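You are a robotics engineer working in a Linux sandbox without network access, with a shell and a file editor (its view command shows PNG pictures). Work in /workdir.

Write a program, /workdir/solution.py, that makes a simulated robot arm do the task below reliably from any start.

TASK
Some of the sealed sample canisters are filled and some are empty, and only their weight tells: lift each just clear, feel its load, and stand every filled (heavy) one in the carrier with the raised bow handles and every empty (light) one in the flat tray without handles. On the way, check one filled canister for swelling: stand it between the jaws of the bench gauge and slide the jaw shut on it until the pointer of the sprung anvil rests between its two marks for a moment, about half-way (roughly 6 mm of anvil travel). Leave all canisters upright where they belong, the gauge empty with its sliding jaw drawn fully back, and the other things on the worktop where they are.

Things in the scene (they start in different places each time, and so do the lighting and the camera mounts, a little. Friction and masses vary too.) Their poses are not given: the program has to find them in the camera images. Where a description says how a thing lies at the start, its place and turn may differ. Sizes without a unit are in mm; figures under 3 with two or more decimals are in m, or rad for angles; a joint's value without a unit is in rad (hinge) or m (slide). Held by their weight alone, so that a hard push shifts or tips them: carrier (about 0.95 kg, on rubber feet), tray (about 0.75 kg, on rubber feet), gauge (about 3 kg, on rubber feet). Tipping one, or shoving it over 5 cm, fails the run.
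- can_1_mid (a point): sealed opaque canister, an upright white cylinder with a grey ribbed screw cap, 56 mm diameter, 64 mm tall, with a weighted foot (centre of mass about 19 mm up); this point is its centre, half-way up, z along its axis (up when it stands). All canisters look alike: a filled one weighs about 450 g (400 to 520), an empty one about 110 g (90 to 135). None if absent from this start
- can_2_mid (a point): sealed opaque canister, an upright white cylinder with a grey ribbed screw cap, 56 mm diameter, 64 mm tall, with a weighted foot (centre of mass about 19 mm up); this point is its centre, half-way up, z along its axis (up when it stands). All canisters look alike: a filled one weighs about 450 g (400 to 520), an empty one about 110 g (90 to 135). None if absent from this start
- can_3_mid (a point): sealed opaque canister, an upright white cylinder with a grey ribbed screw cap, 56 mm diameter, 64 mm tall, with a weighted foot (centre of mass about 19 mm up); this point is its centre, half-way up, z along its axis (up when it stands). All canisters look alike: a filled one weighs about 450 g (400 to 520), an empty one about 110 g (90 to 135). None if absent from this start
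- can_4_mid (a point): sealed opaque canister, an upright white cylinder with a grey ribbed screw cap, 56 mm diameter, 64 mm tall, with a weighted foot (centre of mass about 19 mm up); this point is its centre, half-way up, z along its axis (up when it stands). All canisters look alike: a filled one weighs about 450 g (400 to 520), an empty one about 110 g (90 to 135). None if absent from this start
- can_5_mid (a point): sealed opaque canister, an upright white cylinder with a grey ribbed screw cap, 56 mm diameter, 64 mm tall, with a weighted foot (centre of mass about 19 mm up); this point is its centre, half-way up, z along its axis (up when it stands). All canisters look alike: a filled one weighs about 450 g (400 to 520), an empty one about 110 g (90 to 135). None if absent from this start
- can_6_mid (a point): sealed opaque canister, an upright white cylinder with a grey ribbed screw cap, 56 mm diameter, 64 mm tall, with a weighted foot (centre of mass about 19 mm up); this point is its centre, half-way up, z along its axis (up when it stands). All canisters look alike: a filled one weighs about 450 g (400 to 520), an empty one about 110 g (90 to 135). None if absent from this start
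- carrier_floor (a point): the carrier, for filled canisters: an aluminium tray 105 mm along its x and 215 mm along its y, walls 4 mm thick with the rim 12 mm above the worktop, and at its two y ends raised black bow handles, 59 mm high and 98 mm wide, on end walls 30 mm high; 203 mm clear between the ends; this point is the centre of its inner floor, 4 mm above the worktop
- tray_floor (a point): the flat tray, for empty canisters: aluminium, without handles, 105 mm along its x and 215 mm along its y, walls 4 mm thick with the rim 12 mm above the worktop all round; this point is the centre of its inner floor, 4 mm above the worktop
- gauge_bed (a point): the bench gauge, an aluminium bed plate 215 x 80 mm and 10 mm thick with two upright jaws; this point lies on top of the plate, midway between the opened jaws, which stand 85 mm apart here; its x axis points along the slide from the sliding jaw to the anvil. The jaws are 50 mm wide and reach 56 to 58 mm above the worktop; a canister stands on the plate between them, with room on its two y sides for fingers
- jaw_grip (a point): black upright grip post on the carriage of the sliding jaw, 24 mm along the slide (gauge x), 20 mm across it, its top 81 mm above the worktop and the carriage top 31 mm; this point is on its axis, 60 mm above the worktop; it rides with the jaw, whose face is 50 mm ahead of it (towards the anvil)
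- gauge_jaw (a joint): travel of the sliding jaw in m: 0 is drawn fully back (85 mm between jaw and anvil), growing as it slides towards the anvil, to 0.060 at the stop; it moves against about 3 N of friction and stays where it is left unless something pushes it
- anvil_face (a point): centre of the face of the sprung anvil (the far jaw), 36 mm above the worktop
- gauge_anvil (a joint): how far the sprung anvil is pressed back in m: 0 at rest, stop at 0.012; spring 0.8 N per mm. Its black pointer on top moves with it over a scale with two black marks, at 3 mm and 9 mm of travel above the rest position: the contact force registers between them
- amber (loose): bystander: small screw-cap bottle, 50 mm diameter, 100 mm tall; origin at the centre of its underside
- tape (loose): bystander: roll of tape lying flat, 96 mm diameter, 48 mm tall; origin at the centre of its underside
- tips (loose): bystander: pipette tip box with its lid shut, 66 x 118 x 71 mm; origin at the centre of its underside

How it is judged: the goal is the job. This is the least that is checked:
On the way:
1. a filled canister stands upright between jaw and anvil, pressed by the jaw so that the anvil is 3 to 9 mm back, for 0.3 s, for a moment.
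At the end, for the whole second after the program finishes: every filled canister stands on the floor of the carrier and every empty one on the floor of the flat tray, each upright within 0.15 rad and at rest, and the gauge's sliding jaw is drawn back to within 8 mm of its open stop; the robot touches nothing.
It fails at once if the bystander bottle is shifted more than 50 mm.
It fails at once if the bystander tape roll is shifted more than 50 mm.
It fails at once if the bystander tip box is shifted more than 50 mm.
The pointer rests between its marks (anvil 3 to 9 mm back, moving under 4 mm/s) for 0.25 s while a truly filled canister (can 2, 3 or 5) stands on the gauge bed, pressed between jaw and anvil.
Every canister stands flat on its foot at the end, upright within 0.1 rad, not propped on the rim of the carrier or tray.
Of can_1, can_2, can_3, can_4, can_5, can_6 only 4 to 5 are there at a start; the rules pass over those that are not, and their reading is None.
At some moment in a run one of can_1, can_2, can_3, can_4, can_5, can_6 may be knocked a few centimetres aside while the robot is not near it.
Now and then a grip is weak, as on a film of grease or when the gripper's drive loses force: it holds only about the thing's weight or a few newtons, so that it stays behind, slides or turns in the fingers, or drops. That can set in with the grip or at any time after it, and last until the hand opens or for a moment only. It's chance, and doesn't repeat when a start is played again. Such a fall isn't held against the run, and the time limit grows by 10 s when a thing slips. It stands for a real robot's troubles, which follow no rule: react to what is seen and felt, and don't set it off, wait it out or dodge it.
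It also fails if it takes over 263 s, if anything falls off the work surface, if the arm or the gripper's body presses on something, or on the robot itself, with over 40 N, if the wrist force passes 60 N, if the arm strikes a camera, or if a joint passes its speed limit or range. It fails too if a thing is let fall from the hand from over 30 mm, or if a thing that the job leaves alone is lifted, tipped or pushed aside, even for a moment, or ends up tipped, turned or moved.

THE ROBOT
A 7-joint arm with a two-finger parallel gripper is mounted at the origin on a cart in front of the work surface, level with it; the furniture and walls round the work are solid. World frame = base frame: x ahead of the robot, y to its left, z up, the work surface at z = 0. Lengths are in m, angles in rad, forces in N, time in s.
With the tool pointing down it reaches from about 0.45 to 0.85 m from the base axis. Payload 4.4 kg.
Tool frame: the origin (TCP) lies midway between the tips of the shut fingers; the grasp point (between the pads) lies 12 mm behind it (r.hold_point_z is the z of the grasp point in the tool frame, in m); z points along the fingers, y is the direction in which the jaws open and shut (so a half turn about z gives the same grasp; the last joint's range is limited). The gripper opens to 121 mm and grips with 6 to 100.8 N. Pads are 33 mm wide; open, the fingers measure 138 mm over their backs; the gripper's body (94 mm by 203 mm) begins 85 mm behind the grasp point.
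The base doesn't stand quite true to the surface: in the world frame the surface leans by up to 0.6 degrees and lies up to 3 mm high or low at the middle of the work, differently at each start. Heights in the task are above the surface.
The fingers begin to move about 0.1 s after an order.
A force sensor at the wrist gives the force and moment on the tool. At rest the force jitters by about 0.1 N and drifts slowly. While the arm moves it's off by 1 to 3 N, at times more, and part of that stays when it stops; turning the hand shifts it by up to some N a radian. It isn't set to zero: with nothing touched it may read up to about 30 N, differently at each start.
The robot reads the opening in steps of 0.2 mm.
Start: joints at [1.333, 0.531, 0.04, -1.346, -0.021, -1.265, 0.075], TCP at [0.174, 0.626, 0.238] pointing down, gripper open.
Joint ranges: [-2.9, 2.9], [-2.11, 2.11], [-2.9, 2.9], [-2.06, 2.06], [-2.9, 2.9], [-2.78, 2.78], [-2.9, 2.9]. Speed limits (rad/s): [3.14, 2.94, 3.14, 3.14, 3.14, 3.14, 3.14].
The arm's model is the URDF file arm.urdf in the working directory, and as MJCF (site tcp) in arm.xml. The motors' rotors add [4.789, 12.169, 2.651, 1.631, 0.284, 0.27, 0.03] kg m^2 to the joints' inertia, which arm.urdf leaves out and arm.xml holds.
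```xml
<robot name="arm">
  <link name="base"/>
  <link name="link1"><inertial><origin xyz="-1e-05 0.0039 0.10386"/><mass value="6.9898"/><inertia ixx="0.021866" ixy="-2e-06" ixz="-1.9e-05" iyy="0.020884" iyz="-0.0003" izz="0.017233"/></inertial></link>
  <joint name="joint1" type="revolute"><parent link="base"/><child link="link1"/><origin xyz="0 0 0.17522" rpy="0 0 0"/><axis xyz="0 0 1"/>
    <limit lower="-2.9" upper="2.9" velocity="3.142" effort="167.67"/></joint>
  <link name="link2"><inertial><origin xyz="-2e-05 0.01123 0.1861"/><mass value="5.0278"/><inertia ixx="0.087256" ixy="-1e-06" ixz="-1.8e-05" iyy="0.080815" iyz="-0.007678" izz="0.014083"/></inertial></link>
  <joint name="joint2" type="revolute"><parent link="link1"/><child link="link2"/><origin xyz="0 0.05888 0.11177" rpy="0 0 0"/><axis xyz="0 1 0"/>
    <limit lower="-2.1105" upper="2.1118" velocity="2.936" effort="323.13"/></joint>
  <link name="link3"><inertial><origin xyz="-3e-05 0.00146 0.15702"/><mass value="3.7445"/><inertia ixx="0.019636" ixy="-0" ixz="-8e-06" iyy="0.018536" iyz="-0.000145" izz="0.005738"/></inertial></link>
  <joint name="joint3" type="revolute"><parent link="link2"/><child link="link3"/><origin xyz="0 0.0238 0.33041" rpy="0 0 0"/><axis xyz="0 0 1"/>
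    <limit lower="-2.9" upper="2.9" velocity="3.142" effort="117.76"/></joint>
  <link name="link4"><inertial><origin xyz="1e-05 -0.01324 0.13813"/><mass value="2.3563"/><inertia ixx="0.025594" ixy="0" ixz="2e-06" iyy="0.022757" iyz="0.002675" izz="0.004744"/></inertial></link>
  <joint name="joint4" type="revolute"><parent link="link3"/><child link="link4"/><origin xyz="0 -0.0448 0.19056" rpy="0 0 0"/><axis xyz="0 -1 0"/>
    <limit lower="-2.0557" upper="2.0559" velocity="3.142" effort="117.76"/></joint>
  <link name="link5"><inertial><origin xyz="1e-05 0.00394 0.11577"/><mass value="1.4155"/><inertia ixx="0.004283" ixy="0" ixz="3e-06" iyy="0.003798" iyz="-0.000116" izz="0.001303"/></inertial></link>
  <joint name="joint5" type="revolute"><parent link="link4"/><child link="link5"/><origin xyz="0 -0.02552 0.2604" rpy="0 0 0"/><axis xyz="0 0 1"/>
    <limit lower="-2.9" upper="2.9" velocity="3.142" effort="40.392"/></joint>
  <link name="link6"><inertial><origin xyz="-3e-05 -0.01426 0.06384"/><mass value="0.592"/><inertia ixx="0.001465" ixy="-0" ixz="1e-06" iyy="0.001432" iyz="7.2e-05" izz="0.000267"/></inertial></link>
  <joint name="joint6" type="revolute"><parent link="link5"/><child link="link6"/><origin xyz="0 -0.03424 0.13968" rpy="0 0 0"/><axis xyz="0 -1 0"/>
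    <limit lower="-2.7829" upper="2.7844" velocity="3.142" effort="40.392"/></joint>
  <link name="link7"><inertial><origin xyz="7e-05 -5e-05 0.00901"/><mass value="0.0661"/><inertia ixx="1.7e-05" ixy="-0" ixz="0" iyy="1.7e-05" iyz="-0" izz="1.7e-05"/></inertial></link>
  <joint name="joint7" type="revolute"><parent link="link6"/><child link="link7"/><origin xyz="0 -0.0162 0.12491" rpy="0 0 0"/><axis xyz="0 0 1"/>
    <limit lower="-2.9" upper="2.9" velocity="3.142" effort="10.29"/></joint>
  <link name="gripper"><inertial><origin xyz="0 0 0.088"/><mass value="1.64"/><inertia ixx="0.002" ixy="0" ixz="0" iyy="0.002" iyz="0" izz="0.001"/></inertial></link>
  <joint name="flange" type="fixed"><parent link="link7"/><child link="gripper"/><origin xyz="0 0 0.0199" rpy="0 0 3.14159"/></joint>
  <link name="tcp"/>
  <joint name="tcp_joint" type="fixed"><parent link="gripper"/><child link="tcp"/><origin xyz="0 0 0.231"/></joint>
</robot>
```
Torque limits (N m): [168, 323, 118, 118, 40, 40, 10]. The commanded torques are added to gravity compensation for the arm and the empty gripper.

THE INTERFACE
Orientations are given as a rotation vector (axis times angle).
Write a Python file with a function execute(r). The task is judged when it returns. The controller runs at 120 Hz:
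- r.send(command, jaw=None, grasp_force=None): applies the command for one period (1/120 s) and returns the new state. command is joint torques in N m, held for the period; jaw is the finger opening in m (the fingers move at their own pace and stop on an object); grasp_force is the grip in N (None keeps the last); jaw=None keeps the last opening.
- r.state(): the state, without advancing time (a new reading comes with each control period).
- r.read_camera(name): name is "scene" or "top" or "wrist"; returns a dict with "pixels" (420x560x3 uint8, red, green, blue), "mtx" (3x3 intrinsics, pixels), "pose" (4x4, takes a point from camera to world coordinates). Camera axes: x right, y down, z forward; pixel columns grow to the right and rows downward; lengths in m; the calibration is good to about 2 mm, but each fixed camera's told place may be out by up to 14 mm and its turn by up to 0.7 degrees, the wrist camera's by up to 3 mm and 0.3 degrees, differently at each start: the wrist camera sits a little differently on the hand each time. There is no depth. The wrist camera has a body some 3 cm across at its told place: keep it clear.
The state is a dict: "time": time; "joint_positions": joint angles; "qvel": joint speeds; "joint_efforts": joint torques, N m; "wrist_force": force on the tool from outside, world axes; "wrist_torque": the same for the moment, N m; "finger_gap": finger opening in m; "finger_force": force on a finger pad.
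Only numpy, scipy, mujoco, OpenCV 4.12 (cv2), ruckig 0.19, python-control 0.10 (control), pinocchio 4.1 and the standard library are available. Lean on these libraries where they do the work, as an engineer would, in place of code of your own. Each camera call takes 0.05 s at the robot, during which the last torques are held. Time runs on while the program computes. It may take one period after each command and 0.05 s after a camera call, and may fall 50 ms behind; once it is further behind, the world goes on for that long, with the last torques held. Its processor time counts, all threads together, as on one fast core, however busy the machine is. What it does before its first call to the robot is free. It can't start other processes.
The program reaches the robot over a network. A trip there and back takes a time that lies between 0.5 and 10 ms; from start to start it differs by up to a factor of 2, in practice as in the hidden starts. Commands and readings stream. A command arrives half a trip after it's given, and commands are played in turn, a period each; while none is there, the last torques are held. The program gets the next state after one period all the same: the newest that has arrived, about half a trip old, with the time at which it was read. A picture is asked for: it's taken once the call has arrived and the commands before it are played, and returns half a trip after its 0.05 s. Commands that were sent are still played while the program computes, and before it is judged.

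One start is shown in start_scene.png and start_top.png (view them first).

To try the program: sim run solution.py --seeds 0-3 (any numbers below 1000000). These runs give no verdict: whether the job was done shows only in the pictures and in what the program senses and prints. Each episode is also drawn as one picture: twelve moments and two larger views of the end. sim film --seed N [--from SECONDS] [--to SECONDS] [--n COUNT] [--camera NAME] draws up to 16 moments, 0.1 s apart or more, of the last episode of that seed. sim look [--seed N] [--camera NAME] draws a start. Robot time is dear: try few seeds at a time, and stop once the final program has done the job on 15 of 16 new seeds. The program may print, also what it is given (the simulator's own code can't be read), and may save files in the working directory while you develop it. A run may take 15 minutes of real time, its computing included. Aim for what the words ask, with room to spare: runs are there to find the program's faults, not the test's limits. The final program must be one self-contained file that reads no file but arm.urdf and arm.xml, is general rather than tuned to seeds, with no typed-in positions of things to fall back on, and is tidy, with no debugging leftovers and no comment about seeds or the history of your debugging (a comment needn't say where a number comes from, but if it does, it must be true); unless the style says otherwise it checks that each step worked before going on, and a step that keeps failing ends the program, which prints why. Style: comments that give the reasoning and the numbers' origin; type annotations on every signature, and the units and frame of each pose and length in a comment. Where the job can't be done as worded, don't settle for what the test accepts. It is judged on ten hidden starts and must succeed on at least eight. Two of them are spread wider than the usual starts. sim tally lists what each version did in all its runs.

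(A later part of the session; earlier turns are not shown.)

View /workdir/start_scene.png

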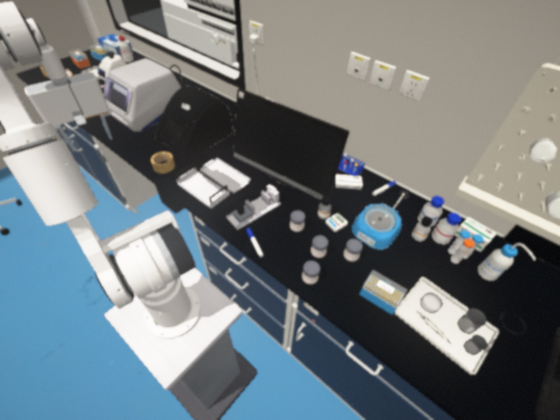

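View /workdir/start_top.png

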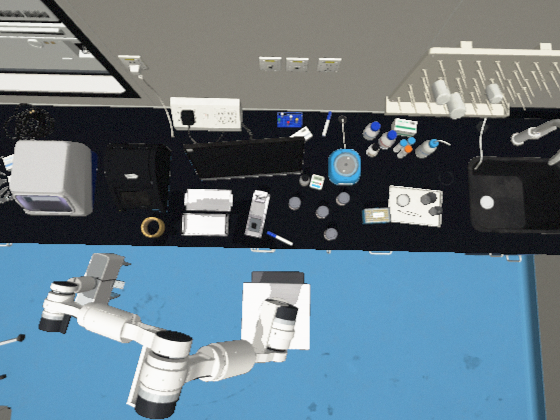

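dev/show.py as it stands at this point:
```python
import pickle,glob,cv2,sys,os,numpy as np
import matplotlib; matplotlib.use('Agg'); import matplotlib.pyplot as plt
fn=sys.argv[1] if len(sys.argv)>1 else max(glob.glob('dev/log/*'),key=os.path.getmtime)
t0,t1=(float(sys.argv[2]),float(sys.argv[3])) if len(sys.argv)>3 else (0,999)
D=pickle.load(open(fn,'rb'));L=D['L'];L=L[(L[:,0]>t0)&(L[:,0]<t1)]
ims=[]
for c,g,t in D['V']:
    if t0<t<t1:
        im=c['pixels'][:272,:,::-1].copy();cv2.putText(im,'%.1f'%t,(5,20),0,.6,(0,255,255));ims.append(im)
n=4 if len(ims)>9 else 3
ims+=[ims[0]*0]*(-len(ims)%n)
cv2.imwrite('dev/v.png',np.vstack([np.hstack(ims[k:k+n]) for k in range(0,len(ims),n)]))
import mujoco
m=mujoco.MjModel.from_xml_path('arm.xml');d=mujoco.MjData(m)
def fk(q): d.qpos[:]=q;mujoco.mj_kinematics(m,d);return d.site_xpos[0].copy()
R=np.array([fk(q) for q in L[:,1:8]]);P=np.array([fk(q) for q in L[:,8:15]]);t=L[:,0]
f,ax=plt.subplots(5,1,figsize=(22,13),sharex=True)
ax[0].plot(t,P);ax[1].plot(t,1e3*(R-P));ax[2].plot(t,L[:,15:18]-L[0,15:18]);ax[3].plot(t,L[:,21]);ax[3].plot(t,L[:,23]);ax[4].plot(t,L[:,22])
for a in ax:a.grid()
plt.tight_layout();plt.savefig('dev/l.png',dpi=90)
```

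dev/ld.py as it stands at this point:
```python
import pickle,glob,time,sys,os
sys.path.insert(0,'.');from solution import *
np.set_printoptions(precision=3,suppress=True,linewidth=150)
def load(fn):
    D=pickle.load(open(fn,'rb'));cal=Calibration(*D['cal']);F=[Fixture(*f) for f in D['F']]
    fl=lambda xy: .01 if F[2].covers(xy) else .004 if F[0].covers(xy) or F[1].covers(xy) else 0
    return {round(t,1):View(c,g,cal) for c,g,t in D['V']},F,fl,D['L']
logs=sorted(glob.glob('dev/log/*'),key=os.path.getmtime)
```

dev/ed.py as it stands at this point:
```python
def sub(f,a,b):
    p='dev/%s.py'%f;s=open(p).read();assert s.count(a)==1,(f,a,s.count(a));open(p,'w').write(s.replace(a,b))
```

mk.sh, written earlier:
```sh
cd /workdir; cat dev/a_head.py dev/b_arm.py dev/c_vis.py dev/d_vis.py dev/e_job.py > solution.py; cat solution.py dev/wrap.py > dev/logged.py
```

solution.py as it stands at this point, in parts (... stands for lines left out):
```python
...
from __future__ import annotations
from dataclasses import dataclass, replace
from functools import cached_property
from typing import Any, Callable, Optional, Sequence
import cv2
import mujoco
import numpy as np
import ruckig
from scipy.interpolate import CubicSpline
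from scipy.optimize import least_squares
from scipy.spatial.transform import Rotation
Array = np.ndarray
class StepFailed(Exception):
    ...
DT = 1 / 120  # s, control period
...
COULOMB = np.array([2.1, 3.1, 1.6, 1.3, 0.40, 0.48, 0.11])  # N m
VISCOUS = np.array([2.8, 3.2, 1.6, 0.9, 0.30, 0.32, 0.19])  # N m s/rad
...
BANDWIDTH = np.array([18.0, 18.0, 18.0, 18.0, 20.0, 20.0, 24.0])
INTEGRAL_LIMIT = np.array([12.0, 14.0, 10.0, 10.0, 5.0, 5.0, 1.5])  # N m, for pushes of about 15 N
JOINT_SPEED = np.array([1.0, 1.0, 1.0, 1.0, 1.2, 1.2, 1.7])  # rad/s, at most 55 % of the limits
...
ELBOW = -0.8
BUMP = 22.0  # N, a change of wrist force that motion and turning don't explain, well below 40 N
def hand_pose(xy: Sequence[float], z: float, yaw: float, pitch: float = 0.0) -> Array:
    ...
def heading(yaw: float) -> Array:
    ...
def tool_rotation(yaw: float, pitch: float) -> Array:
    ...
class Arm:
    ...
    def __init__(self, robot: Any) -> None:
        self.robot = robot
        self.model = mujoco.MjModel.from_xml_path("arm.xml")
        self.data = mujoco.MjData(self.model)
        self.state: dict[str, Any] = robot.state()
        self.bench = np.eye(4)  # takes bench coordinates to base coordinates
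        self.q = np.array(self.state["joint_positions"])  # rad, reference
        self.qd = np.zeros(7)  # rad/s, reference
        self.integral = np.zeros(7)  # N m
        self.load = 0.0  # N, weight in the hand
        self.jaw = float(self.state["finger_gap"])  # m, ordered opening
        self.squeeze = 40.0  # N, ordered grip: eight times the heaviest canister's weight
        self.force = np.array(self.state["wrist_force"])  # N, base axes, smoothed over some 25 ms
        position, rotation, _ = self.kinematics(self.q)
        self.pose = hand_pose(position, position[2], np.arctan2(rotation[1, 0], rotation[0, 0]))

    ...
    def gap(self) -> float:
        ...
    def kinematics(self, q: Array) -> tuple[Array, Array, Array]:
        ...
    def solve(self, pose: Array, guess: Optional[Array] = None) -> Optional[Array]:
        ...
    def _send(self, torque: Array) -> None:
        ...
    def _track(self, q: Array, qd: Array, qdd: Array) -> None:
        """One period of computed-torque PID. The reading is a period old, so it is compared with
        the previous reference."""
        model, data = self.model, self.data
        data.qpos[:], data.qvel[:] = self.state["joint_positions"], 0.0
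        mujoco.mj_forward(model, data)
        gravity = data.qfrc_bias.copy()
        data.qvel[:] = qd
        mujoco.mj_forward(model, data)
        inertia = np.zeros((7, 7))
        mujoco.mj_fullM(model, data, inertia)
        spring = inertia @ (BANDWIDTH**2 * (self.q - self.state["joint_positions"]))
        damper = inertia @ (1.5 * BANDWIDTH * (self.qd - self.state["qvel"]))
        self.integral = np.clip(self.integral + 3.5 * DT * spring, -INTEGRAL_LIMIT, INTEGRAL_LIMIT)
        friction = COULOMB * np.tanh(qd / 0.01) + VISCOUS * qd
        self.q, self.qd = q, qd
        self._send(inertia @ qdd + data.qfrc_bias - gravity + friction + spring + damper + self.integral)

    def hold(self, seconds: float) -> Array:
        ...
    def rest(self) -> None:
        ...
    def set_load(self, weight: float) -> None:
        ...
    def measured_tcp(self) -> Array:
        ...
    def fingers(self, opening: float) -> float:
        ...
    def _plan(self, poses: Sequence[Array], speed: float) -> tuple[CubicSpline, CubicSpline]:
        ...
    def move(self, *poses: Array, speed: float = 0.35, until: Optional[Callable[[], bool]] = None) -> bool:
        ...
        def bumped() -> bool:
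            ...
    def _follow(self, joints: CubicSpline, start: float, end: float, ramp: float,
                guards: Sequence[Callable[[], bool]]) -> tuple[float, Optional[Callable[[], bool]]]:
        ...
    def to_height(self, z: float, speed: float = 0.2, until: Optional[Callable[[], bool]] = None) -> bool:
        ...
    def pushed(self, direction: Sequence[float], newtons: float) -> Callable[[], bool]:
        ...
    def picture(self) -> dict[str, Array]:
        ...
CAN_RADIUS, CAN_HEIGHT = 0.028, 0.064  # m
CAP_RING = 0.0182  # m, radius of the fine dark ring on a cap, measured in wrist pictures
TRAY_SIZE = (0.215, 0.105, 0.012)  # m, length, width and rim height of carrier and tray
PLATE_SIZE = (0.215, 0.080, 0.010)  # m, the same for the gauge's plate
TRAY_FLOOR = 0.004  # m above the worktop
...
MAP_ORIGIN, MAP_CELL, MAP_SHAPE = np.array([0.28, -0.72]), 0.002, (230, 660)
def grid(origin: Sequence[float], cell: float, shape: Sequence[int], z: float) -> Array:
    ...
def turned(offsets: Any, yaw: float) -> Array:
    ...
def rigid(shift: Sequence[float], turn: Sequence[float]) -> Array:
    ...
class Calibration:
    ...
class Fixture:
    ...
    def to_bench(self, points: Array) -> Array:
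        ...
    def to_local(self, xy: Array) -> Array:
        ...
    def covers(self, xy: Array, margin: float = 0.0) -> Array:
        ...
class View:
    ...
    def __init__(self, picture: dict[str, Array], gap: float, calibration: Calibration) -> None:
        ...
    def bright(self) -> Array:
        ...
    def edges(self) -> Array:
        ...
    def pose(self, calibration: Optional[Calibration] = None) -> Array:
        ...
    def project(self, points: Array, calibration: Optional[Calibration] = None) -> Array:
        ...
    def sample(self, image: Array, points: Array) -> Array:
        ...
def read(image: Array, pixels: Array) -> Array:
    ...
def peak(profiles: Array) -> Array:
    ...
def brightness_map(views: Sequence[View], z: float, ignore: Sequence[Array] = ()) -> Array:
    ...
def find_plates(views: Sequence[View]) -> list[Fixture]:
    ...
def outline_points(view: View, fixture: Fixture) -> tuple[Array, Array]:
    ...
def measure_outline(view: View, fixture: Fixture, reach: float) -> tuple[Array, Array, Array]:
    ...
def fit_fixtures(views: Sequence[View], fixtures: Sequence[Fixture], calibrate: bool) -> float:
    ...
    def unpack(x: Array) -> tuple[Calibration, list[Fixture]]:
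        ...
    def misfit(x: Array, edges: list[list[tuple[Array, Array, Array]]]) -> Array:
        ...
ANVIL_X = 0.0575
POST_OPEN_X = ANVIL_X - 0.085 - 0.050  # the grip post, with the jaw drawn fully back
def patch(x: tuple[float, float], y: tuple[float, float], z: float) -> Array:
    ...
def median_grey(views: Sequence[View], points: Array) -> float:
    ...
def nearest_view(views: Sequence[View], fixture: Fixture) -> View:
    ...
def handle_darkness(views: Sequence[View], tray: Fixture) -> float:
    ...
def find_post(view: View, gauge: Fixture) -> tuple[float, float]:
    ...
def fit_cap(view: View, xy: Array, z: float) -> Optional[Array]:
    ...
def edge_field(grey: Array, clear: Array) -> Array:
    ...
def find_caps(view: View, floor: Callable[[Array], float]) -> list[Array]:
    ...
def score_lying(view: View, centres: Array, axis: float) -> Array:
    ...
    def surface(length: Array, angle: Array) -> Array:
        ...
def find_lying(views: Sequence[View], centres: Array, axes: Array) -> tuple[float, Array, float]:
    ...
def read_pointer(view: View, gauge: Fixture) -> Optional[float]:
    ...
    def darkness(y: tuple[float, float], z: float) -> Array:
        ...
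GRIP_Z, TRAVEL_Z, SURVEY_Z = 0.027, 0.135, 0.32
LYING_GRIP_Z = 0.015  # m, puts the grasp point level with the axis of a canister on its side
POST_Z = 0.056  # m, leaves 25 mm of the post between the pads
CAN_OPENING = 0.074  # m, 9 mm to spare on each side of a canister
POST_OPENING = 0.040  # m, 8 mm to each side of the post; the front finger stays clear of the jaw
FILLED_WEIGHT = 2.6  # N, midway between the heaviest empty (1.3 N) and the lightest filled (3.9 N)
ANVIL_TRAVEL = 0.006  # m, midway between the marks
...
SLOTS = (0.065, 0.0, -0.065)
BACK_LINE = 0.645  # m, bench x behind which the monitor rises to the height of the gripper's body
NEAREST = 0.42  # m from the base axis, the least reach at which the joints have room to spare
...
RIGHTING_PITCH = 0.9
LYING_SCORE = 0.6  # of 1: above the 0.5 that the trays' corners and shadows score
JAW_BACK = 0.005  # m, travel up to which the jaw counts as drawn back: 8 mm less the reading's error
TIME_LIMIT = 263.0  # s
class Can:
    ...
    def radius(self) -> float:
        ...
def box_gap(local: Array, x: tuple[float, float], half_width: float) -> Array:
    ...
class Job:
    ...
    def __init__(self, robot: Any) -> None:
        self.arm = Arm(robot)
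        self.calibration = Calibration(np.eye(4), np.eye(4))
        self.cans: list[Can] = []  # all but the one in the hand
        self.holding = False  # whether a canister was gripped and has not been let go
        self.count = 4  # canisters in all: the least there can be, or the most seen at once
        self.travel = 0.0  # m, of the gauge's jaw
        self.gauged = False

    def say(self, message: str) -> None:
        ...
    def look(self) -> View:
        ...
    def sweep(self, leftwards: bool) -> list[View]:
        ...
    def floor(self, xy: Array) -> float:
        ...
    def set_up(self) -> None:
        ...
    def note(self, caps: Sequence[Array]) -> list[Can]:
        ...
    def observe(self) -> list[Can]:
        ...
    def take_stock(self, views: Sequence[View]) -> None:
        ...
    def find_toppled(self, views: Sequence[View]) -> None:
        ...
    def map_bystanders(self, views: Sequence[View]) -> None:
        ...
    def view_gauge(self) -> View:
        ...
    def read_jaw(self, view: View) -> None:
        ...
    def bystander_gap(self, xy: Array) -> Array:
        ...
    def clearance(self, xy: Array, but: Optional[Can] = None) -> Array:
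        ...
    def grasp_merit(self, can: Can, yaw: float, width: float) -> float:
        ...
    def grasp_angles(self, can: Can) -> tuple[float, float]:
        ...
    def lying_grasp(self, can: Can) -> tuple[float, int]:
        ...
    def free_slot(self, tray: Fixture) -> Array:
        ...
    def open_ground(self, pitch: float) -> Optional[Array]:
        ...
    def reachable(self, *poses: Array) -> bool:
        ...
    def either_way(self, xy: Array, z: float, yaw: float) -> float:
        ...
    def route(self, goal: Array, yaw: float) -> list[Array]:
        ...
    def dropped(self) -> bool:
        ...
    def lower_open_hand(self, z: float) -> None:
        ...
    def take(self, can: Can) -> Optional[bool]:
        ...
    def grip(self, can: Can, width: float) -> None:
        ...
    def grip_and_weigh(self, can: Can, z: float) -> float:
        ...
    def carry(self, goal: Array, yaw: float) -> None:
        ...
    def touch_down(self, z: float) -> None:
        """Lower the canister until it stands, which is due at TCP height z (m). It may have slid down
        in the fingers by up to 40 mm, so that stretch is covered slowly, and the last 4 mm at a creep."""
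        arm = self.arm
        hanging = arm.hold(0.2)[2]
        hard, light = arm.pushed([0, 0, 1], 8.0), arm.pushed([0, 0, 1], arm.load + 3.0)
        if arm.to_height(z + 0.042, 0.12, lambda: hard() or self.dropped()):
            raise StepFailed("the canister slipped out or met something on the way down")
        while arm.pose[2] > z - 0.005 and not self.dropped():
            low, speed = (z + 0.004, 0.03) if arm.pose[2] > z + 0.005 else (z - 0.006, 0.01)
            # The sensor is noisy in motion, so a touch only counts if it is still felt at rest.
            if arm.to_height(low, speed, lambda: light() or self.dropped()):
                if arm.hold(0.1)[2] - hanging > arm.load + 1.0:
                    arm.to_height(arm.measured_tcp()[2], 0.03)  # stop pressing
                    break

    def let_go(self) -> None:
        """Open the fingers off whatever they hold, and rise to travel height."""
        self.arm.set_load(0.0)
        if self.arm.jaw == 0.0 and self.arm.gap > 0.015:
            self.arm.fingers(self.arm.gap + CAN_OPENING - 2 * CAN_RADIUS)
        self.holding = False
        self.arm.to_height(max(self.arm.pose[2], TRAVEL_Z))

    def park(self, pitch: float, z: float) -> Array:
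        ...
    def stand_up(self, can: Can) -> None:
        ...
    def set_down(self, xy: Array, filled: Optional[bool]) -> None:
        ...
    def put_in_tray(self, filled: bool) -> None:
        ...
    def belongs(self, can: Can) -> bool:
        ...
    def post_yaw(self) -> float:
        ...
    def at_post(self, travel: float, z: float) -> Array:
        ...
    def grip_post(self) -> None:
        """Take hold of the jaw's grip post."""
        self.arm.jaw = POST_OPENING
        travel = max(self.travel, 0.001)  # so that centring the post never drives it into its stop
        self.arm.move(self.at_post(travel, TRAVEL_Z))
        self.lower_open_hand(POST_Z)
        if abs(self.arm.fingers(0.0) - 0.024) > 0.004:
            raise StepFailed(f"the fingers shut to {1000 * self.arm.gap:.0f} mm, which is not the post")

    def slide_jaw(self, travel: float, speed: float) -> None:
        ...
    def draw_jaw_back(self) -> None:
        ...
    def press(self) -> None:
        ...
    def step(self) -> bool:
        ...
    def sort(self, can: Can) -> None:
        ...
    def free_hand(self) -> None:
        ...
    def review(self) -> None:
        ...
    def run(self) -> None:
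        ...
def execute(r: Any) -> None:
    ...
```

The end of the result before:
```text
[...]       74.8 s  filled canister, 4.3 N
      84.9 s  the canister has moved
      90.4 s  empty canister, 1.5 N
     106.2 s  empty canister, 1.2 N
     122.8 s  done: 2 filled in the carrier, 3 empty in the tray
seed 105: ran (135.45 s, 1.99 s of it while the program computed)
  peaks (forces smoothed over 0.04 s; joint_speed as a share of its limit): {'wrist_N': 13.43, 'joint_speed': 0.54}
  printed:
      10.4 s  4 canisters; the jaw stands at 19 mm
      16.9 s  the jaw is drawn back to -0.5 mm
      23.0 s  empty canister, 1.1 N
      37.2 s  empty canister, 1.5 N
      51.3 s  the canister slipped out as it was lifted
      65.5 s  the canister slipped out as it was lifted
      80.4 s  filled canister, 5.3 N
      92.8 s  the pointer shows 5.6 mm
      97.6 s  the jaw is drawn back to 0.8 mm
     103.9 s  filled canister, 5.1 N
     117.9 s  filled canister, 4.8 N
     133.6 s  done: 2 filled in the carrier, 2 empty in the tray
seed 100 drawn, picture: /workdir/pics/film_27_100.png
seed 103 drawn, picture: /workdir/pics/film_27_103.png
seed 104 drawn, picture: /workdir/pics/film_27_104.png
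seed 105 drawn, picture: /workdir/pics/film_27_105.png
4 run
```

```bash
cd /workdir; sim run dev/logged.py --seeds 100 | grep -e peaks -e done; python dev/show.py; cat > dev/t11.py <<'E'
from ld import *
logs=sorted(glob.glob('dev/log/*'),key=os.path.getmtime)
for fn in logs[1:]:
    D=pickle.load(open(fn,'rb'));L=D['L']
    i=np.flatnonzero((L[1:,23]>.06)&(L[:-1,23]==0)&(L[1:,21]>.05));print(fn,(L[i,24]*1e3).round(1),round((D['cal'][1]@[.5,0,0,1])[2]*1e3,1),D['cal'][0][:3,3]*1e3)
E
python dev/t11.py
```

View /workdir/dev/l.png

```text
  peaks (forces smoothed over 0.04 s; joint_speed as a share of its limit): {'wrist_N': 25.38, 'joint_speed': 0.54}
     120.9 s  done: 3 filled in the carrier, 2 empty in the tray
dev/log/26442340099.pkl [32.9 33.9 27.5 28.9 29.4] -0.5 [ 0.243  0.212 -0.479]
dev/log/26448882332.pkl [30.  34.7 28.7 30.4 30.2] 0.1 [ 2.425 -1.321 -0.084]
dev/log/26476593463.pkl [28.2 28.1 33.7 27.4 28.  27.6 28.1] -0.6 [ 0.787 -1.659 -0.996]
dev/log/26555527992.pkl [29.5 34.3 29.  29.7 30.  37.3] 0.6 [-0.409 -0.181  0.613]
dev/log/26678301749.pkl [] 1.1 [ 1.484 -0.284  1.012]
dev/log/26783568128.pkl [29.  28.5] -0.5 [ 0.223  0.188 -0.488]
dev/log/26923569117.pkl [32.  28.5 30.8] -0.5 [ 0.176  0.129 -0.51 ]
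dev/log/27407430239.pkl [29.  28.5 33.2 29.5 28.  27.9 25.4] -0.5 [ 0.234  0.213 -0.478]
dev/log/27816489420.pkl [29.  29.2 29.2 29.1 32.5 25.7 19.1 22.4 33.7 28.7 28.6] 0.6 [-0.363 -0.134  0.605]
dev/log/28385259531.pkl [] 0.5 [-0.758 -1.859 -0.041]
dev/log/28404717996.pkl [] 0.0 [0. 0. 0.]
dev/log/28581092342.pkl [31.  31.2 37.1 31.  31.8] -0.6 [ 0.384 -0.97  -0.823]
dev/log/29260124505.pkl [36.4 35.1 35.4 35.  35.8 34.4] 0.2 [-0.068 -1.356  0.066]
```

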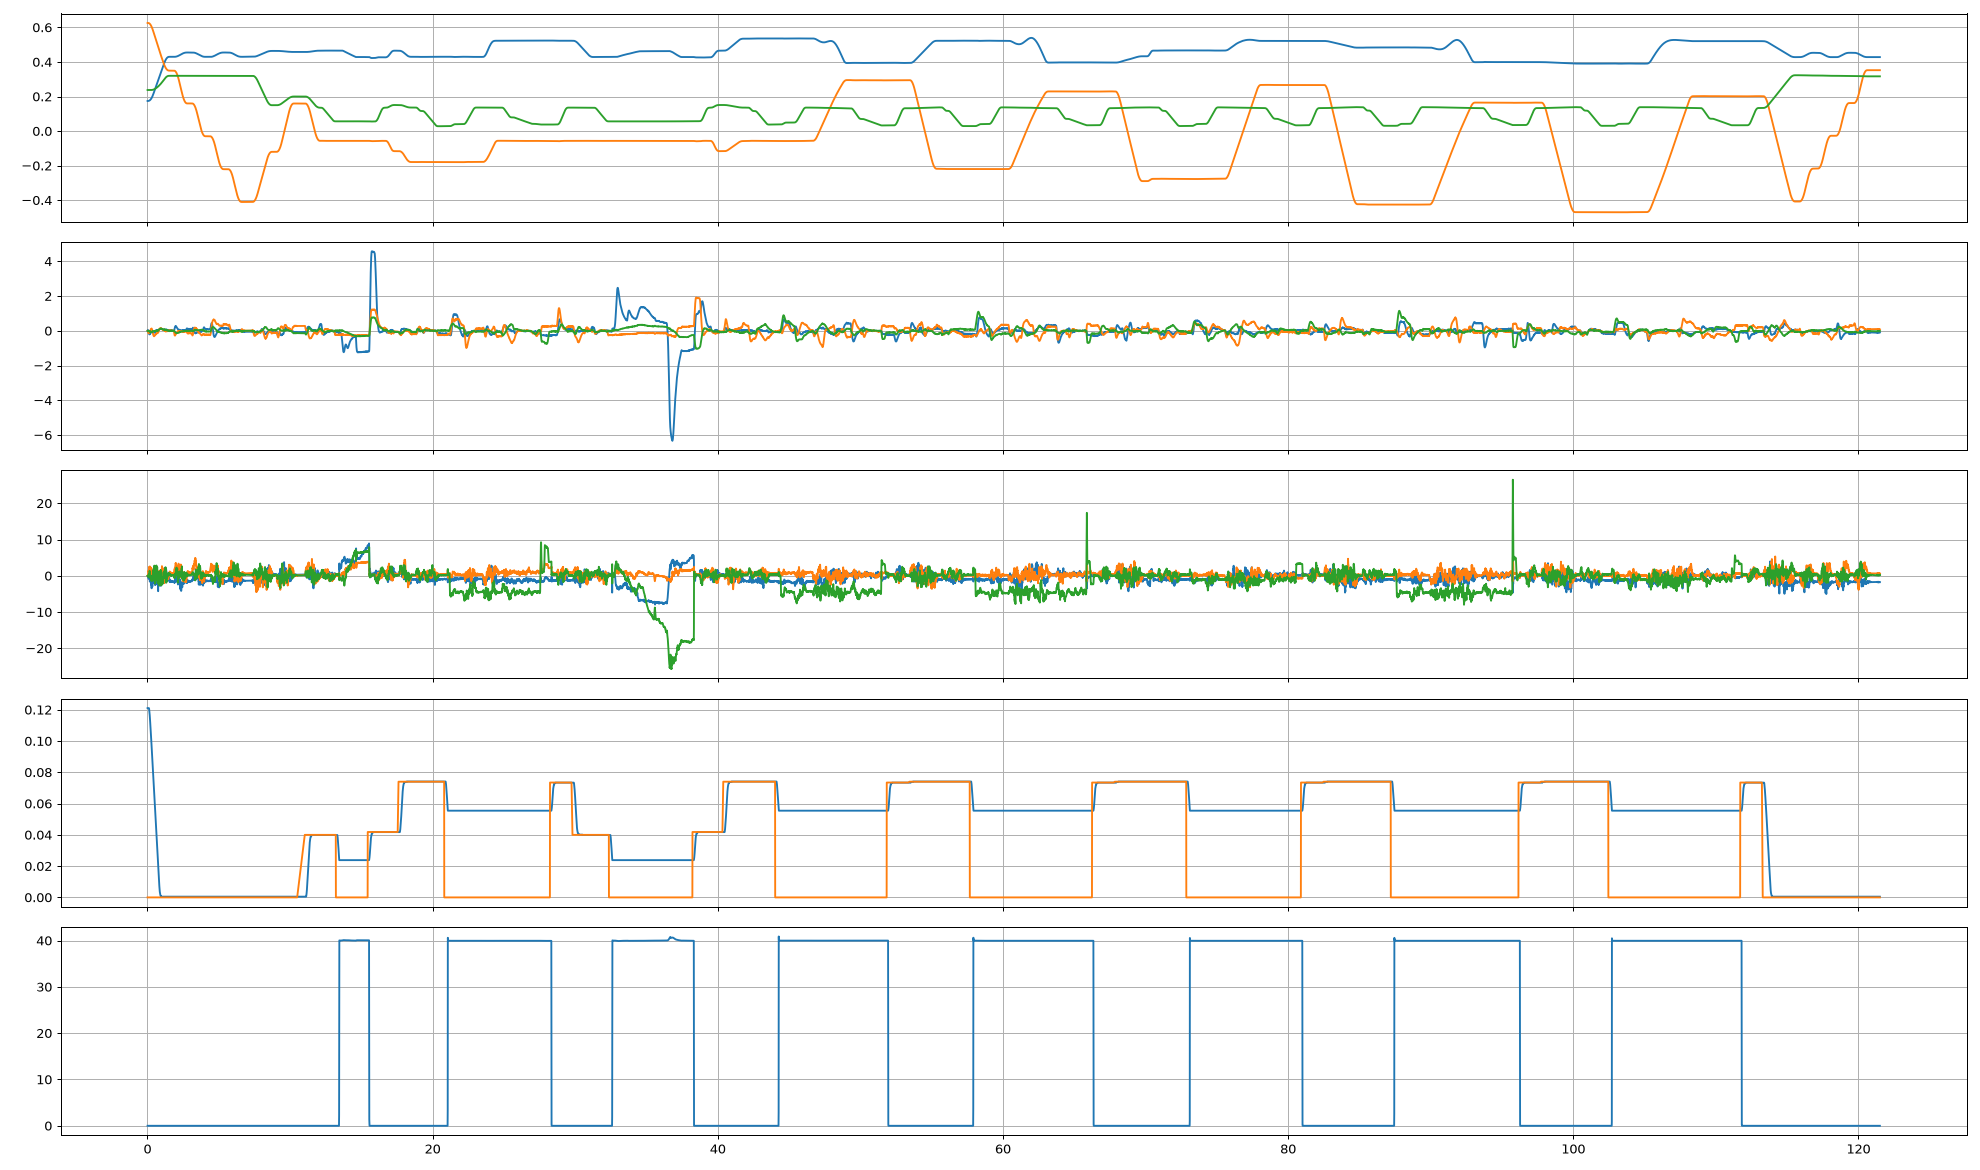

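```bash
cd /workdir; python - <<'E'
import sys;sys.path.insert(0,'dev')
from ed import sub
sub('b_arm','''        position, rotation, _ = self.kinematics(self.q)
''','''        # While the hand holds something that runs in a guide: the guide's direction, and the wrist
        # force (N) from before the grip, both in base axes.
        self.guide: Optional[tuple[Array, Array]] = None
        position, rotation, _ = self.kinematics(self.q)
''')
sub('b_arm','''        self.integral = np.clip(''','''        if self.guide is not None:
            # Against a rigid guide the integrator would turn a fraction of a millimetre into tens of
            # newtons, so the force felt across the guide is fed back to unwind it, at 6 per second.
            direction, untouched = self.guide
            felt = self.force - untouched
            self.integral += 6.0 * DT * (felt - (felt @ direction) * direction) @ self.kinematics(q)[2][:3]
        self.integral = np.clip(''')
sub('e_job','''        self.lower_open_hand(POST_Z)
''','''        self.lower_open_hand(POST_Z)
        self.arm.guide = np.r_[heading(self.gauge.yaw), 0.0], self.arm.hold(0.3)
''')
sub('e_job','''        self.holding = False
        self.arm.to_height''','''        self.holding, self.arm.guide = False, None
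        self.arm.to_height''')
sub('e_job','''        while arm.pose[2] > z - 0.005 and not self.dropped():
            low, speed = (z + 0.004, 0.03) if arm.pose[2] > z + 0.005 else (z - 0.006, 0.01)''','''        while arm.pose[2] > z - 0.007 and not self.dropped():
            low, speed = (z + 0.007, 0.03) if arm.pose[2] > z + 0.008 else (z - 0.008, 0.012)''')
sub('e_job','''so that stretch is covered slowly, and the last 4 mm at a creep."""''','''so that stretch is covered slowly, and at a creep the 7 mm
        either way by which the heights of the two places may be misjudged."""''')
E
sh dev/mk.sh; sim run dev/logged.py --seeds 100 | grep -e peaks -e done -e jaw -e pointer; python dev/show.py $(ls -t dev/log/* | head -1) 11 56
```

View /workdir/dev/l.png

```bash
cd /workdir; sed -n '/---- Handling canisters/,$p' solution.py; python - <<'E'
import ast
t=ast.parse(open('/workdir/solution.py').read())
for n in ast.walk(t):
    if isinstance(n,ast.FunctionDef):
        if n.returns is None or any(a.annotation is None and a.arg!='self' for a in n.args.args): print('unannotated',n.name)
E
awk 'length>120' solution.py; python -m pyflakes solution.py
```

```text
  peaks (forces smoothed over 0.04 s; joint_speed as a share of its limit): {'wrist_N': 19.13, 'joint_speed': 0.54}
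      10.4 s  5 canisters; the jaw stands at 38 mm
      17.6 s  the jaw is drawn back to 0.3 mm
      35.7 s  the pointer shows 4.9 mm
      40.5 s  the jaw is drawn back to 1.3 mm
     122.1 s  done: 3 filled in the carrier, 2 empty in the tray
```

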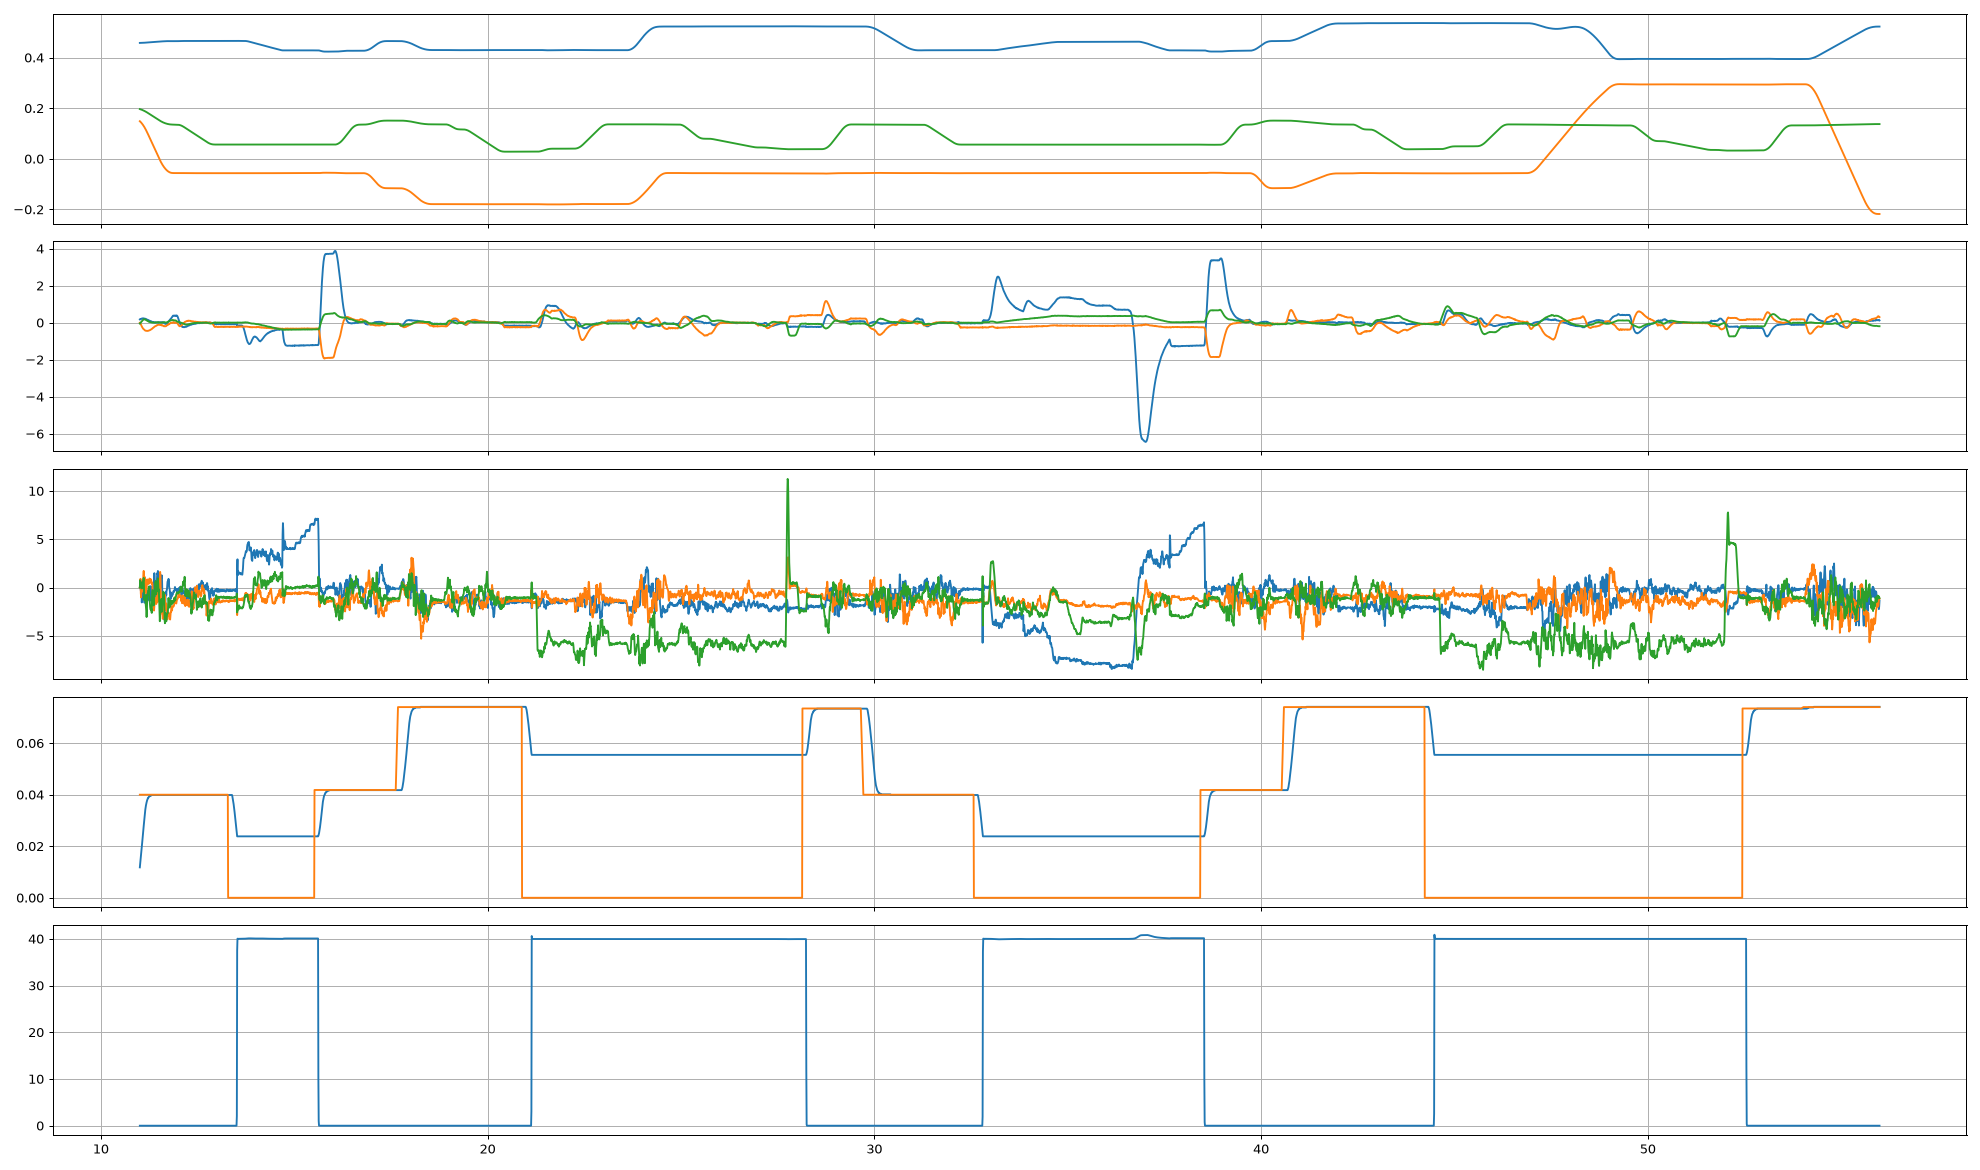

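```text
    # ---- Handling canisters ----

    def dropped(self) -> bool:
        """Whether the fingers have shut past the thickness of a canister."""
        return self.arm.gap < 2 * CAN_RADIUS - 0.008

    def lower_open_hand(self, z: float) -> None:
        """Bring the open fingers down to z (m), stopping if they meet anything."""
        if self.arm.to_height(z, 0.1, self.arm.pushed([0, 0, 1], 8.0)):
            raise StepFailed("the fingers met something on the way down")

    def take(self, can: Can) -> Optional[bool]:
        """Grip an upright canister, weigh it and raise it to travel height. Returns whether it is
        filled, or None, with the hand empty, if it has moved since it was last seen."""
        arm = self.arm
        angles = self.grasp_angles(can)
        arm.jaw = CAN_OPENING
        arm.move(hand_pose(can.xy, TRAVEL_Z, *angles))
        before = list(self.cans)
        if can not in self.observe():
            if can in self.cans:
                raise StepFailed("a canister is no longer where it was")
            self.say("the canister has moved")
            return None
        if self.cans != before:  # a neighbour has moved, so the fingers may need another heading
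            return None
        arm.move(hand_pose(can.xy, TRAVEL_Z - 0.02, *angles), speed=0.15)
        z = self.floor(can.xy) + GRIP_Z
        self.lower_open_hand(z)
        weight = self.grip_and_weigh(can, z)
        self.say(f"{'filled' if weight > FILLED_WEIGHT else 'empty'} canister, {weight:.1f} N")
        return weight > FILLED_WEIGHT

    def grip(self, can: Can, width: float) -> None:
        """Shut the fingers on a canister, and check that they stop at its width (m)."""
        if abs(self.arm.fingers(0.0) - width) > 0.005:
            raise StepFailed(f"the fingers shut to {1000 * self.arm.gap:.0f} mm, not on a canister")
        self.cans.remove(can)
        self.holding = True

    def grip_and_weigh(self, can: Can, z: float) -> float:
        """Shut the fingers on a canister at TCP height z (m), and return its weight (N). It is felt
        just clear of the ground, and again at travel height, because one that slides in a weak grip
        may still have been standing the first time."""
        arm = self.arm
        tare = arm.hold(0.4)[2]  # the sensor's zero wanders, so it is taken anew, at rest
        self.grip(can, 2 * CAN_RADIUS)
        arm.to_height(z + 0.012, 0.05)
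        first = tare - arm.hold(0.5)[2]
        arm.set_load(float(np.clip(first, 0.0, 5.5)))
        arm.to_height(TRAVEL_Z, 0.15, self.dropped)
        second = tare - arm.hold(0.4)[2]
        if self.dropped():
            raise StepFailed("the canister slipped out as it was lifted")
        weight = (first + second) / 2
        if abs(first - second) > 1.3 or abs(weight - FILLED_WEIGHT) < 0.5:
            raise StepFailed(f"the load is unclear: {first:.1f} N, then {second:.1f} N")
        return float(weight)

    def carry(self, goal: Array, yaw: float) -> None:
        """Carry the canister in the hand to above goal (m, bench xy)."""
        if self.arm.move(*self.route(goal, yaw), speed=0.25, until=self.dropped):
            raise StepFailed("the canister slipped out on the way")

    def touch_down(self, z: float) -> None:
        """Lower the canister until it stands, which is due at TCP height z (m). It may have slid down
        in the fingers by up to 40 mm, so that stretch is covered slowly, and at a creep the 7 mm
        either way by which the heights of the two places may be misjudged."""
        arm = self.arm
        hanging = arm.hold(0.2)[2]
        hard, light = arm.pushed([0, 0, 1], 8.0), arm.pushed([0, 0, 1], arm.load + 3.0)
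        if arm.to_height(z + 0.042, 0.12, lambda: hard() or self.dropped()):
            raise StepFailed("the canister slipped out or met something on the way down")
        while arm.pose[2] > z - 0.007 and not self.dropped():
            low, speed = (z + 0.007, 0.03) if arm.pose[2] > z + 0.008 else (z - 0.008, 0.012)
            # The sensor is noisy in motion, so a touch only counts if it is still felt at rest.
            if arm.to_height(low, speed, lambda: light() or self.dropped()):
                if arm.hold(0.1)[2] - hanging > arm.load + 1.0:
                    arm.to_height(arm.measured_tcp()[2], 0.03)  # stop pressing
                    break

    def let_go(self) -> None:
        """Open the fingers off whatever they hold, and rise to travel height."""
        self.arm.set_load(0.0)
        if self.arm.jaw == 0.0 and self.arm.gap > 0.015:
            self.arm.fingers(self.arm.gap + CAN_OPENING - 2 * CAN_RADIUS)
        self.holding, self.arm.guide = False, None
        self.arm.to_height(max(self.arm.pose[2], TRAVEL_Z))

    def park(self, pitch: float, z: float) -> Array:
        """Set the canister in the hand on open worktop with the hand at pitch (rad), touch being due
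        at TCP height z (m). Returns the place (m, bench xy)."""
        spot = self.open_ground(pitch)
        if spot is None:
            raise StepFailed("there is no free place on the worktop")
        self.carry(spot[:2], spot[3])
        if self.arm.move(spot, until=self.dropped):
            raise StepFailed("the canister slipped out as it was turned")
        self.touch_down(z)
        self.let_go()
        return spot[:2]

    def stand_up(self, can: Can) -> None:
        """Grip a lying canister from above, lean the hand until the cap is well up, and let it rock
        onto its foot on open worktop. Without the room or the grip for that, just lay it there."""
        arm = self.arm
        yaw, turns = self.lying_grasp(can)
        width = CAN_HEIGHT if turns % 2 else 2 * CAN_RADIUS
        arm.jaw = width + CAN_OPENING - 2 * CAN_RADIUS
        arm.move(hand_pose(can.xy, TRAVEL_Z, yaw))
        self.lower_open_hand(self.floor(can.xy) + LYING_GRIP_Z)
        self.grip(can, width)
        if arm.to_height(TRAVEL_Z, 0.1, self.dropped):
            raise StepFailed("the canister slipped out as it was lifted")
        pitch = {0: RIGHTING_PITCH, 2: -RIGHTING_PITCH}.get(turns)  # a positive pitch raises the +x side
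        if pitch is not None and self.open_ground(pitch) is not None:
            # The foot's rim touches with the centre 42 mm up, and the TCP is 8 mm below the centre.
            self.park(pitch, 0.034)
            arm.move(hand_pose(arm.pose, TRAVEL_Z, arm.pose[3]))
        else:
            self.park(0.0, LYING_GRIP_Z)
        self.review()

    def set_down(self, xy: Array, filled: Optional[bool]) -> None:
        """Stand the canister on the ground below the hand at xy (m, bench), and see that it stands."""
        self.touch_down(self.floor(xy) + GRIP_Z)
        self.let_go()
        can = Can(xy, filled)
        self.cans.append(can)
        if can not in self.observe() and can in self.cans:
            raise StepFailed("the canister is not seen standing where it was set down")

    def put_in_tray(self, filled: bool) -> None:
        """Stand the canister in the hand in the carrier or in the flat tray."""
        tray = self.carrier if filled else self.tray
        xy = self.free_slot(tray)
        yaw = self.either_way(xy, TRAY_FLOOR + GRIP_Z, tray.yaw)  # the fingers at the tray's open sides
        self.carry(xy, yaw)
        neighbours = [can for can in self.cans if tray.covers(can.xy)]
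        if neighbours and not set(neighbours) <= set(self.observe()):
            # One of them may have been knocked into the place that the held canister hides.
            self.carry(xy - 0.065 * heading(yaw), yaw)
            self.observe()
            xy = self.free_slot(tray)
            self.carry(xy, yaw)
        self.set_down(xy, filled)

    def belongs(self, can: Can) -> bool:
        """Whether a weighed canister stands on the floor of its tray, clear of the 4 mm walls."""
        tray = self.carrier if can.filled else self.tray
        return can.filled is not None and bool(tray.covers(can.xy, -0.004 - CAN_RADIUS - 0.001))

    # ---- The gauge ----

    def post_yaw(self) -> float:
        """The heading (rad) that puts the fingers before and behind the grip post, so that pushing and
        pulling need no friction, and if possible the camera on the pointer's side."""
        return self.either_way(self.gauge.to_bench([POST_OPEN_X - 0.005, 0.0]), POST_Z, self.gauge.yaw + np.pi / 2)

    def at_post(self, travel: float, z: float) -> Array:
        """The hand pose at height z (m) on the post's axis when the jaw has travelled so far (m)."""
        return hand_pose(self.gauge.to_bench([POST_OPEN_X + travel, 0.0]), z, self.post_yaw())

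    def grip_post(self) -> None:
        """Take hold of the jaw's grip post."""
        self.arm.jaw = POST_OPENING
        travel = max(self.travel, 0.001)  # so that centring the post never drives it into its stop
        self.arm.move(self.at_post(travel, TRAVEL_Z))
        self.lower_open_hand(POST_Z)
        self.arm.guide = np.r_[heading(self.gauge.yaw), 0.0], self.arm.hold(0.3)
        if abs(self.arm.fingers(0.0) - 0.024) > 0.004:
            raise StepFailed(f"the fingers shut to {1000 * self.arm.gap:.0f} mm, which is not the post")

    def slide_jaw(self, travel: float, speed: float) -> None:
        """Slide the held jaw to travel (m) at speed (m/s). Its friction, a canister's and the spring
        come to about 10 N, and going from pushing to pulling changes the force by 13 N."""
        direction = np.copysign(1.0, self.travel - travel) * np.r_[heading(self.gauge.yaw), 0.0]
        blocked = self.arm.move(self.at_post(travel, POST_Z), speed=speed, until=self.arm.pushed(direction, 20.0))
        self.arm.hold(0.1 if blocked else 0.7)  # the integrator needs this long to take up the force
        self.travel = float(self.gauge.to_local(self.arm.measured_tcp()[:2])[0] - POST_OPEN_X)
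        if blocked:
            raise StepFailed(f"the jaw is blocked at {1000 * self.travel:.0f} mm")

    def draw_jaw_back(self) -> None:
        """Draw the held jaw back to its stop, let go, and see that it is there."""
        self.slide_jaw(-0.001, 0.04)  # the wrist gives about 1 mm per newton, so this only leans on the stop
        self.let_go()
        view = self.view_gauge()
        self.note(find_caps(view, self.floor))
        self.read_jaw(view)
        if self.travel > JAW_BACK:
            raise StepFailed(f"the jaw has only come back to {1000 * self.travel:.0f} mm")
        self.say(f"the jaw is drawn back to {1000 * self.travel:.1f} mm")

    def press(self) -> None:
        """Shut the jaw on the canister in the gauge until the pointer rests between its marks."""
        self.grip_post()
        slack = 0.085 - 2 * CAN_RADIUS  # m of jaw travel before the anvil begins to move
        travel = slack + ANVIL_TRAVEL
        for _ in range(4):
            self.slide_jaw(travel, 0.02)
            reading = read_pointer(self.look(), self.gauge)
            if reading is None:
                reading = self.travel - slack
                self.say(f"the pointer cannot be read; the hand's travel makes it {1000 * reading:.1f} mm")
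            else:
                self.say(f"the pointer shows {1000 * reading:.1f} mm")
            if abs(reading - ANVIL_TRAVEL) < 0.0012:
                self.arm.hold(0.8)  # the moment of rest
                self.gauged = True
                break
            travel = self.travel + ANVIL_TRAVEL - reading
        self.draw_jaw_back()
        if not self.gauged:
            raise StepFailed("the pointer did not come to rest half-way between its marks")

    # ---- The whole ----

    def step(self) -> bool:
        """Do the next thing that needs doing. Returns False if nothing is known to."""
        on_gauge = [can for can in self.cans if self.gauge.covers(can.xy)]
        waiting = [can for can in self.cans if not self.belongs(can)]
        if not waiting and not self.gauged:
            waiting = [can for can in self.cans if can.filled]
        if self.travel > JAW_BACK:
            self.grip_post()
            self.draw_jaw_back()
        elif not self.gauged and len(on_gauge) == 1 and on_gauge[0].filled:
            self.press()
        elif waiting:
            # First what is in the way, in the gauge or a tray; then from the trays' side outwards,
            # which clears the path for the rest; last a lying one, which needs room.
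            self.sort(max(waiting, key=lambda can: (self.floor(can.xy), can.axis is None, can.xy[1])))
        else:
            return False
        return True

    def sort(self, can: Can) -> None:
        """Bring a canister one stage nearer to where it belongs."""
        if can.axis is not None:
            self.stand_up(can)
            return
        filled = self.take(can)
        if filled is None:
            return
        if abs(self.arm.pose[4]) > 0.1:  # a leaning hand has no room at the gauge, so it is gripped anew
            self.cans.append(Can(self.park(self.arm.pose[4], GRIP_Z)))
        elif filled and not self.gauged:
            bed = self.gauge.to_bench([ANVIL_X - CAN_RADIUS - 0.012, 0.0])
            self.carry(bed, self.either_way(bed, GRIP_Z, self.gauge.yaw))
            self.set_down(bed, True)
        else:
            self.put_in_tray(filled)

    def free_hand(self) -> None:
        """After a failed step: set a canister that is still held on the worktop, and rise clear."""
        arm = self.arm
        if self.holding and not self.dropped():
            arm.to_height(TRAVEL_Z, 0.15)
            self.park(arm.pose[4], GRIP_Z)
        self.let_go()
        if abs(arm.pose[4]) > 0.5:
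            arm.move(hand_pose(arm.pose, TRAVEL_Z, arm.pose[3]))

    def review(self) -> None:
        """Look over the whole worktop again, at the trays last."""
        known, views = list(self.cans), self.sweep(leftwards=True)
        fit_fixtures(views, [self.carrier, self.tray, self.gauge], calibrate=False)  # a fall may shift them
        self.read_jaw(nearest_view(views, self.gauge))
        self.take_stock(views)
        for can in known:  # a cap in deep shadow can be missed from afar, so look at each lost one closely
            pose = hand_pose(can.xy, TRAVEL_Z, 0.0)
            if can not in self.cans and can.axis is None and len(self.cans) < self.count and self.reachable(pose):
                self.arm.jaw = CAN_OPENING
                self.arm.move(pose)
                self.cans.append(can)
                if can not in self.observe() and can in self.cans:
                    self.cans.remove(can)
        if len(self.cans) < self.count:
            self.find_toppled(views)
        if len(self.cans) >= self.count:  # otherwise the lost one would be mapped as a bystander
            self.map_bystanders(views)

    def run(self) -> None:
        """Work until a fresh look over the worktop finds nothing left to do."""
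        self.set_up()
        failures: list[str] = []
        troubled = False
        while self.arm.state["time"] < TIME_LIMIT:
            try:
                if troubled:
                    self.free_hand()
                    self.review()
                    troubled = False
                if self.step():
                    continue
                self.review()
                if self.step():
                    continue
                if len(self.cans) < self.count:
                    raise StepFailed(f"only {len(self.cans)} of {self.count} canisters are to be seen")
                if not self.gauged:
                    raise StepFailed("there is no filled canister to check")
                return
            except StepFailed as failure:
                self.say(str(failure))
                failures.append(str(failure))
                troubled = True
                if failures.count(str(failure)) > 3 or len(failures) > 9:
                    raise
        raise StepFailed("time is up")


def execute(r: Any) -> None:
    """Do the task with the robot r."""
    job = Job(r)
    try:
        job.run()
        filled = sum(bool(can.filled) for can in job.cans)
        job.say(f"done: {filled} filled in the carrier, {len(job.cans) - filled} empty in the tray")
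    except StepFailed as failure:
        job.say(f"giving up: {failure}")
    job.arm.hold(0.2)
    job.arm.rest()
```

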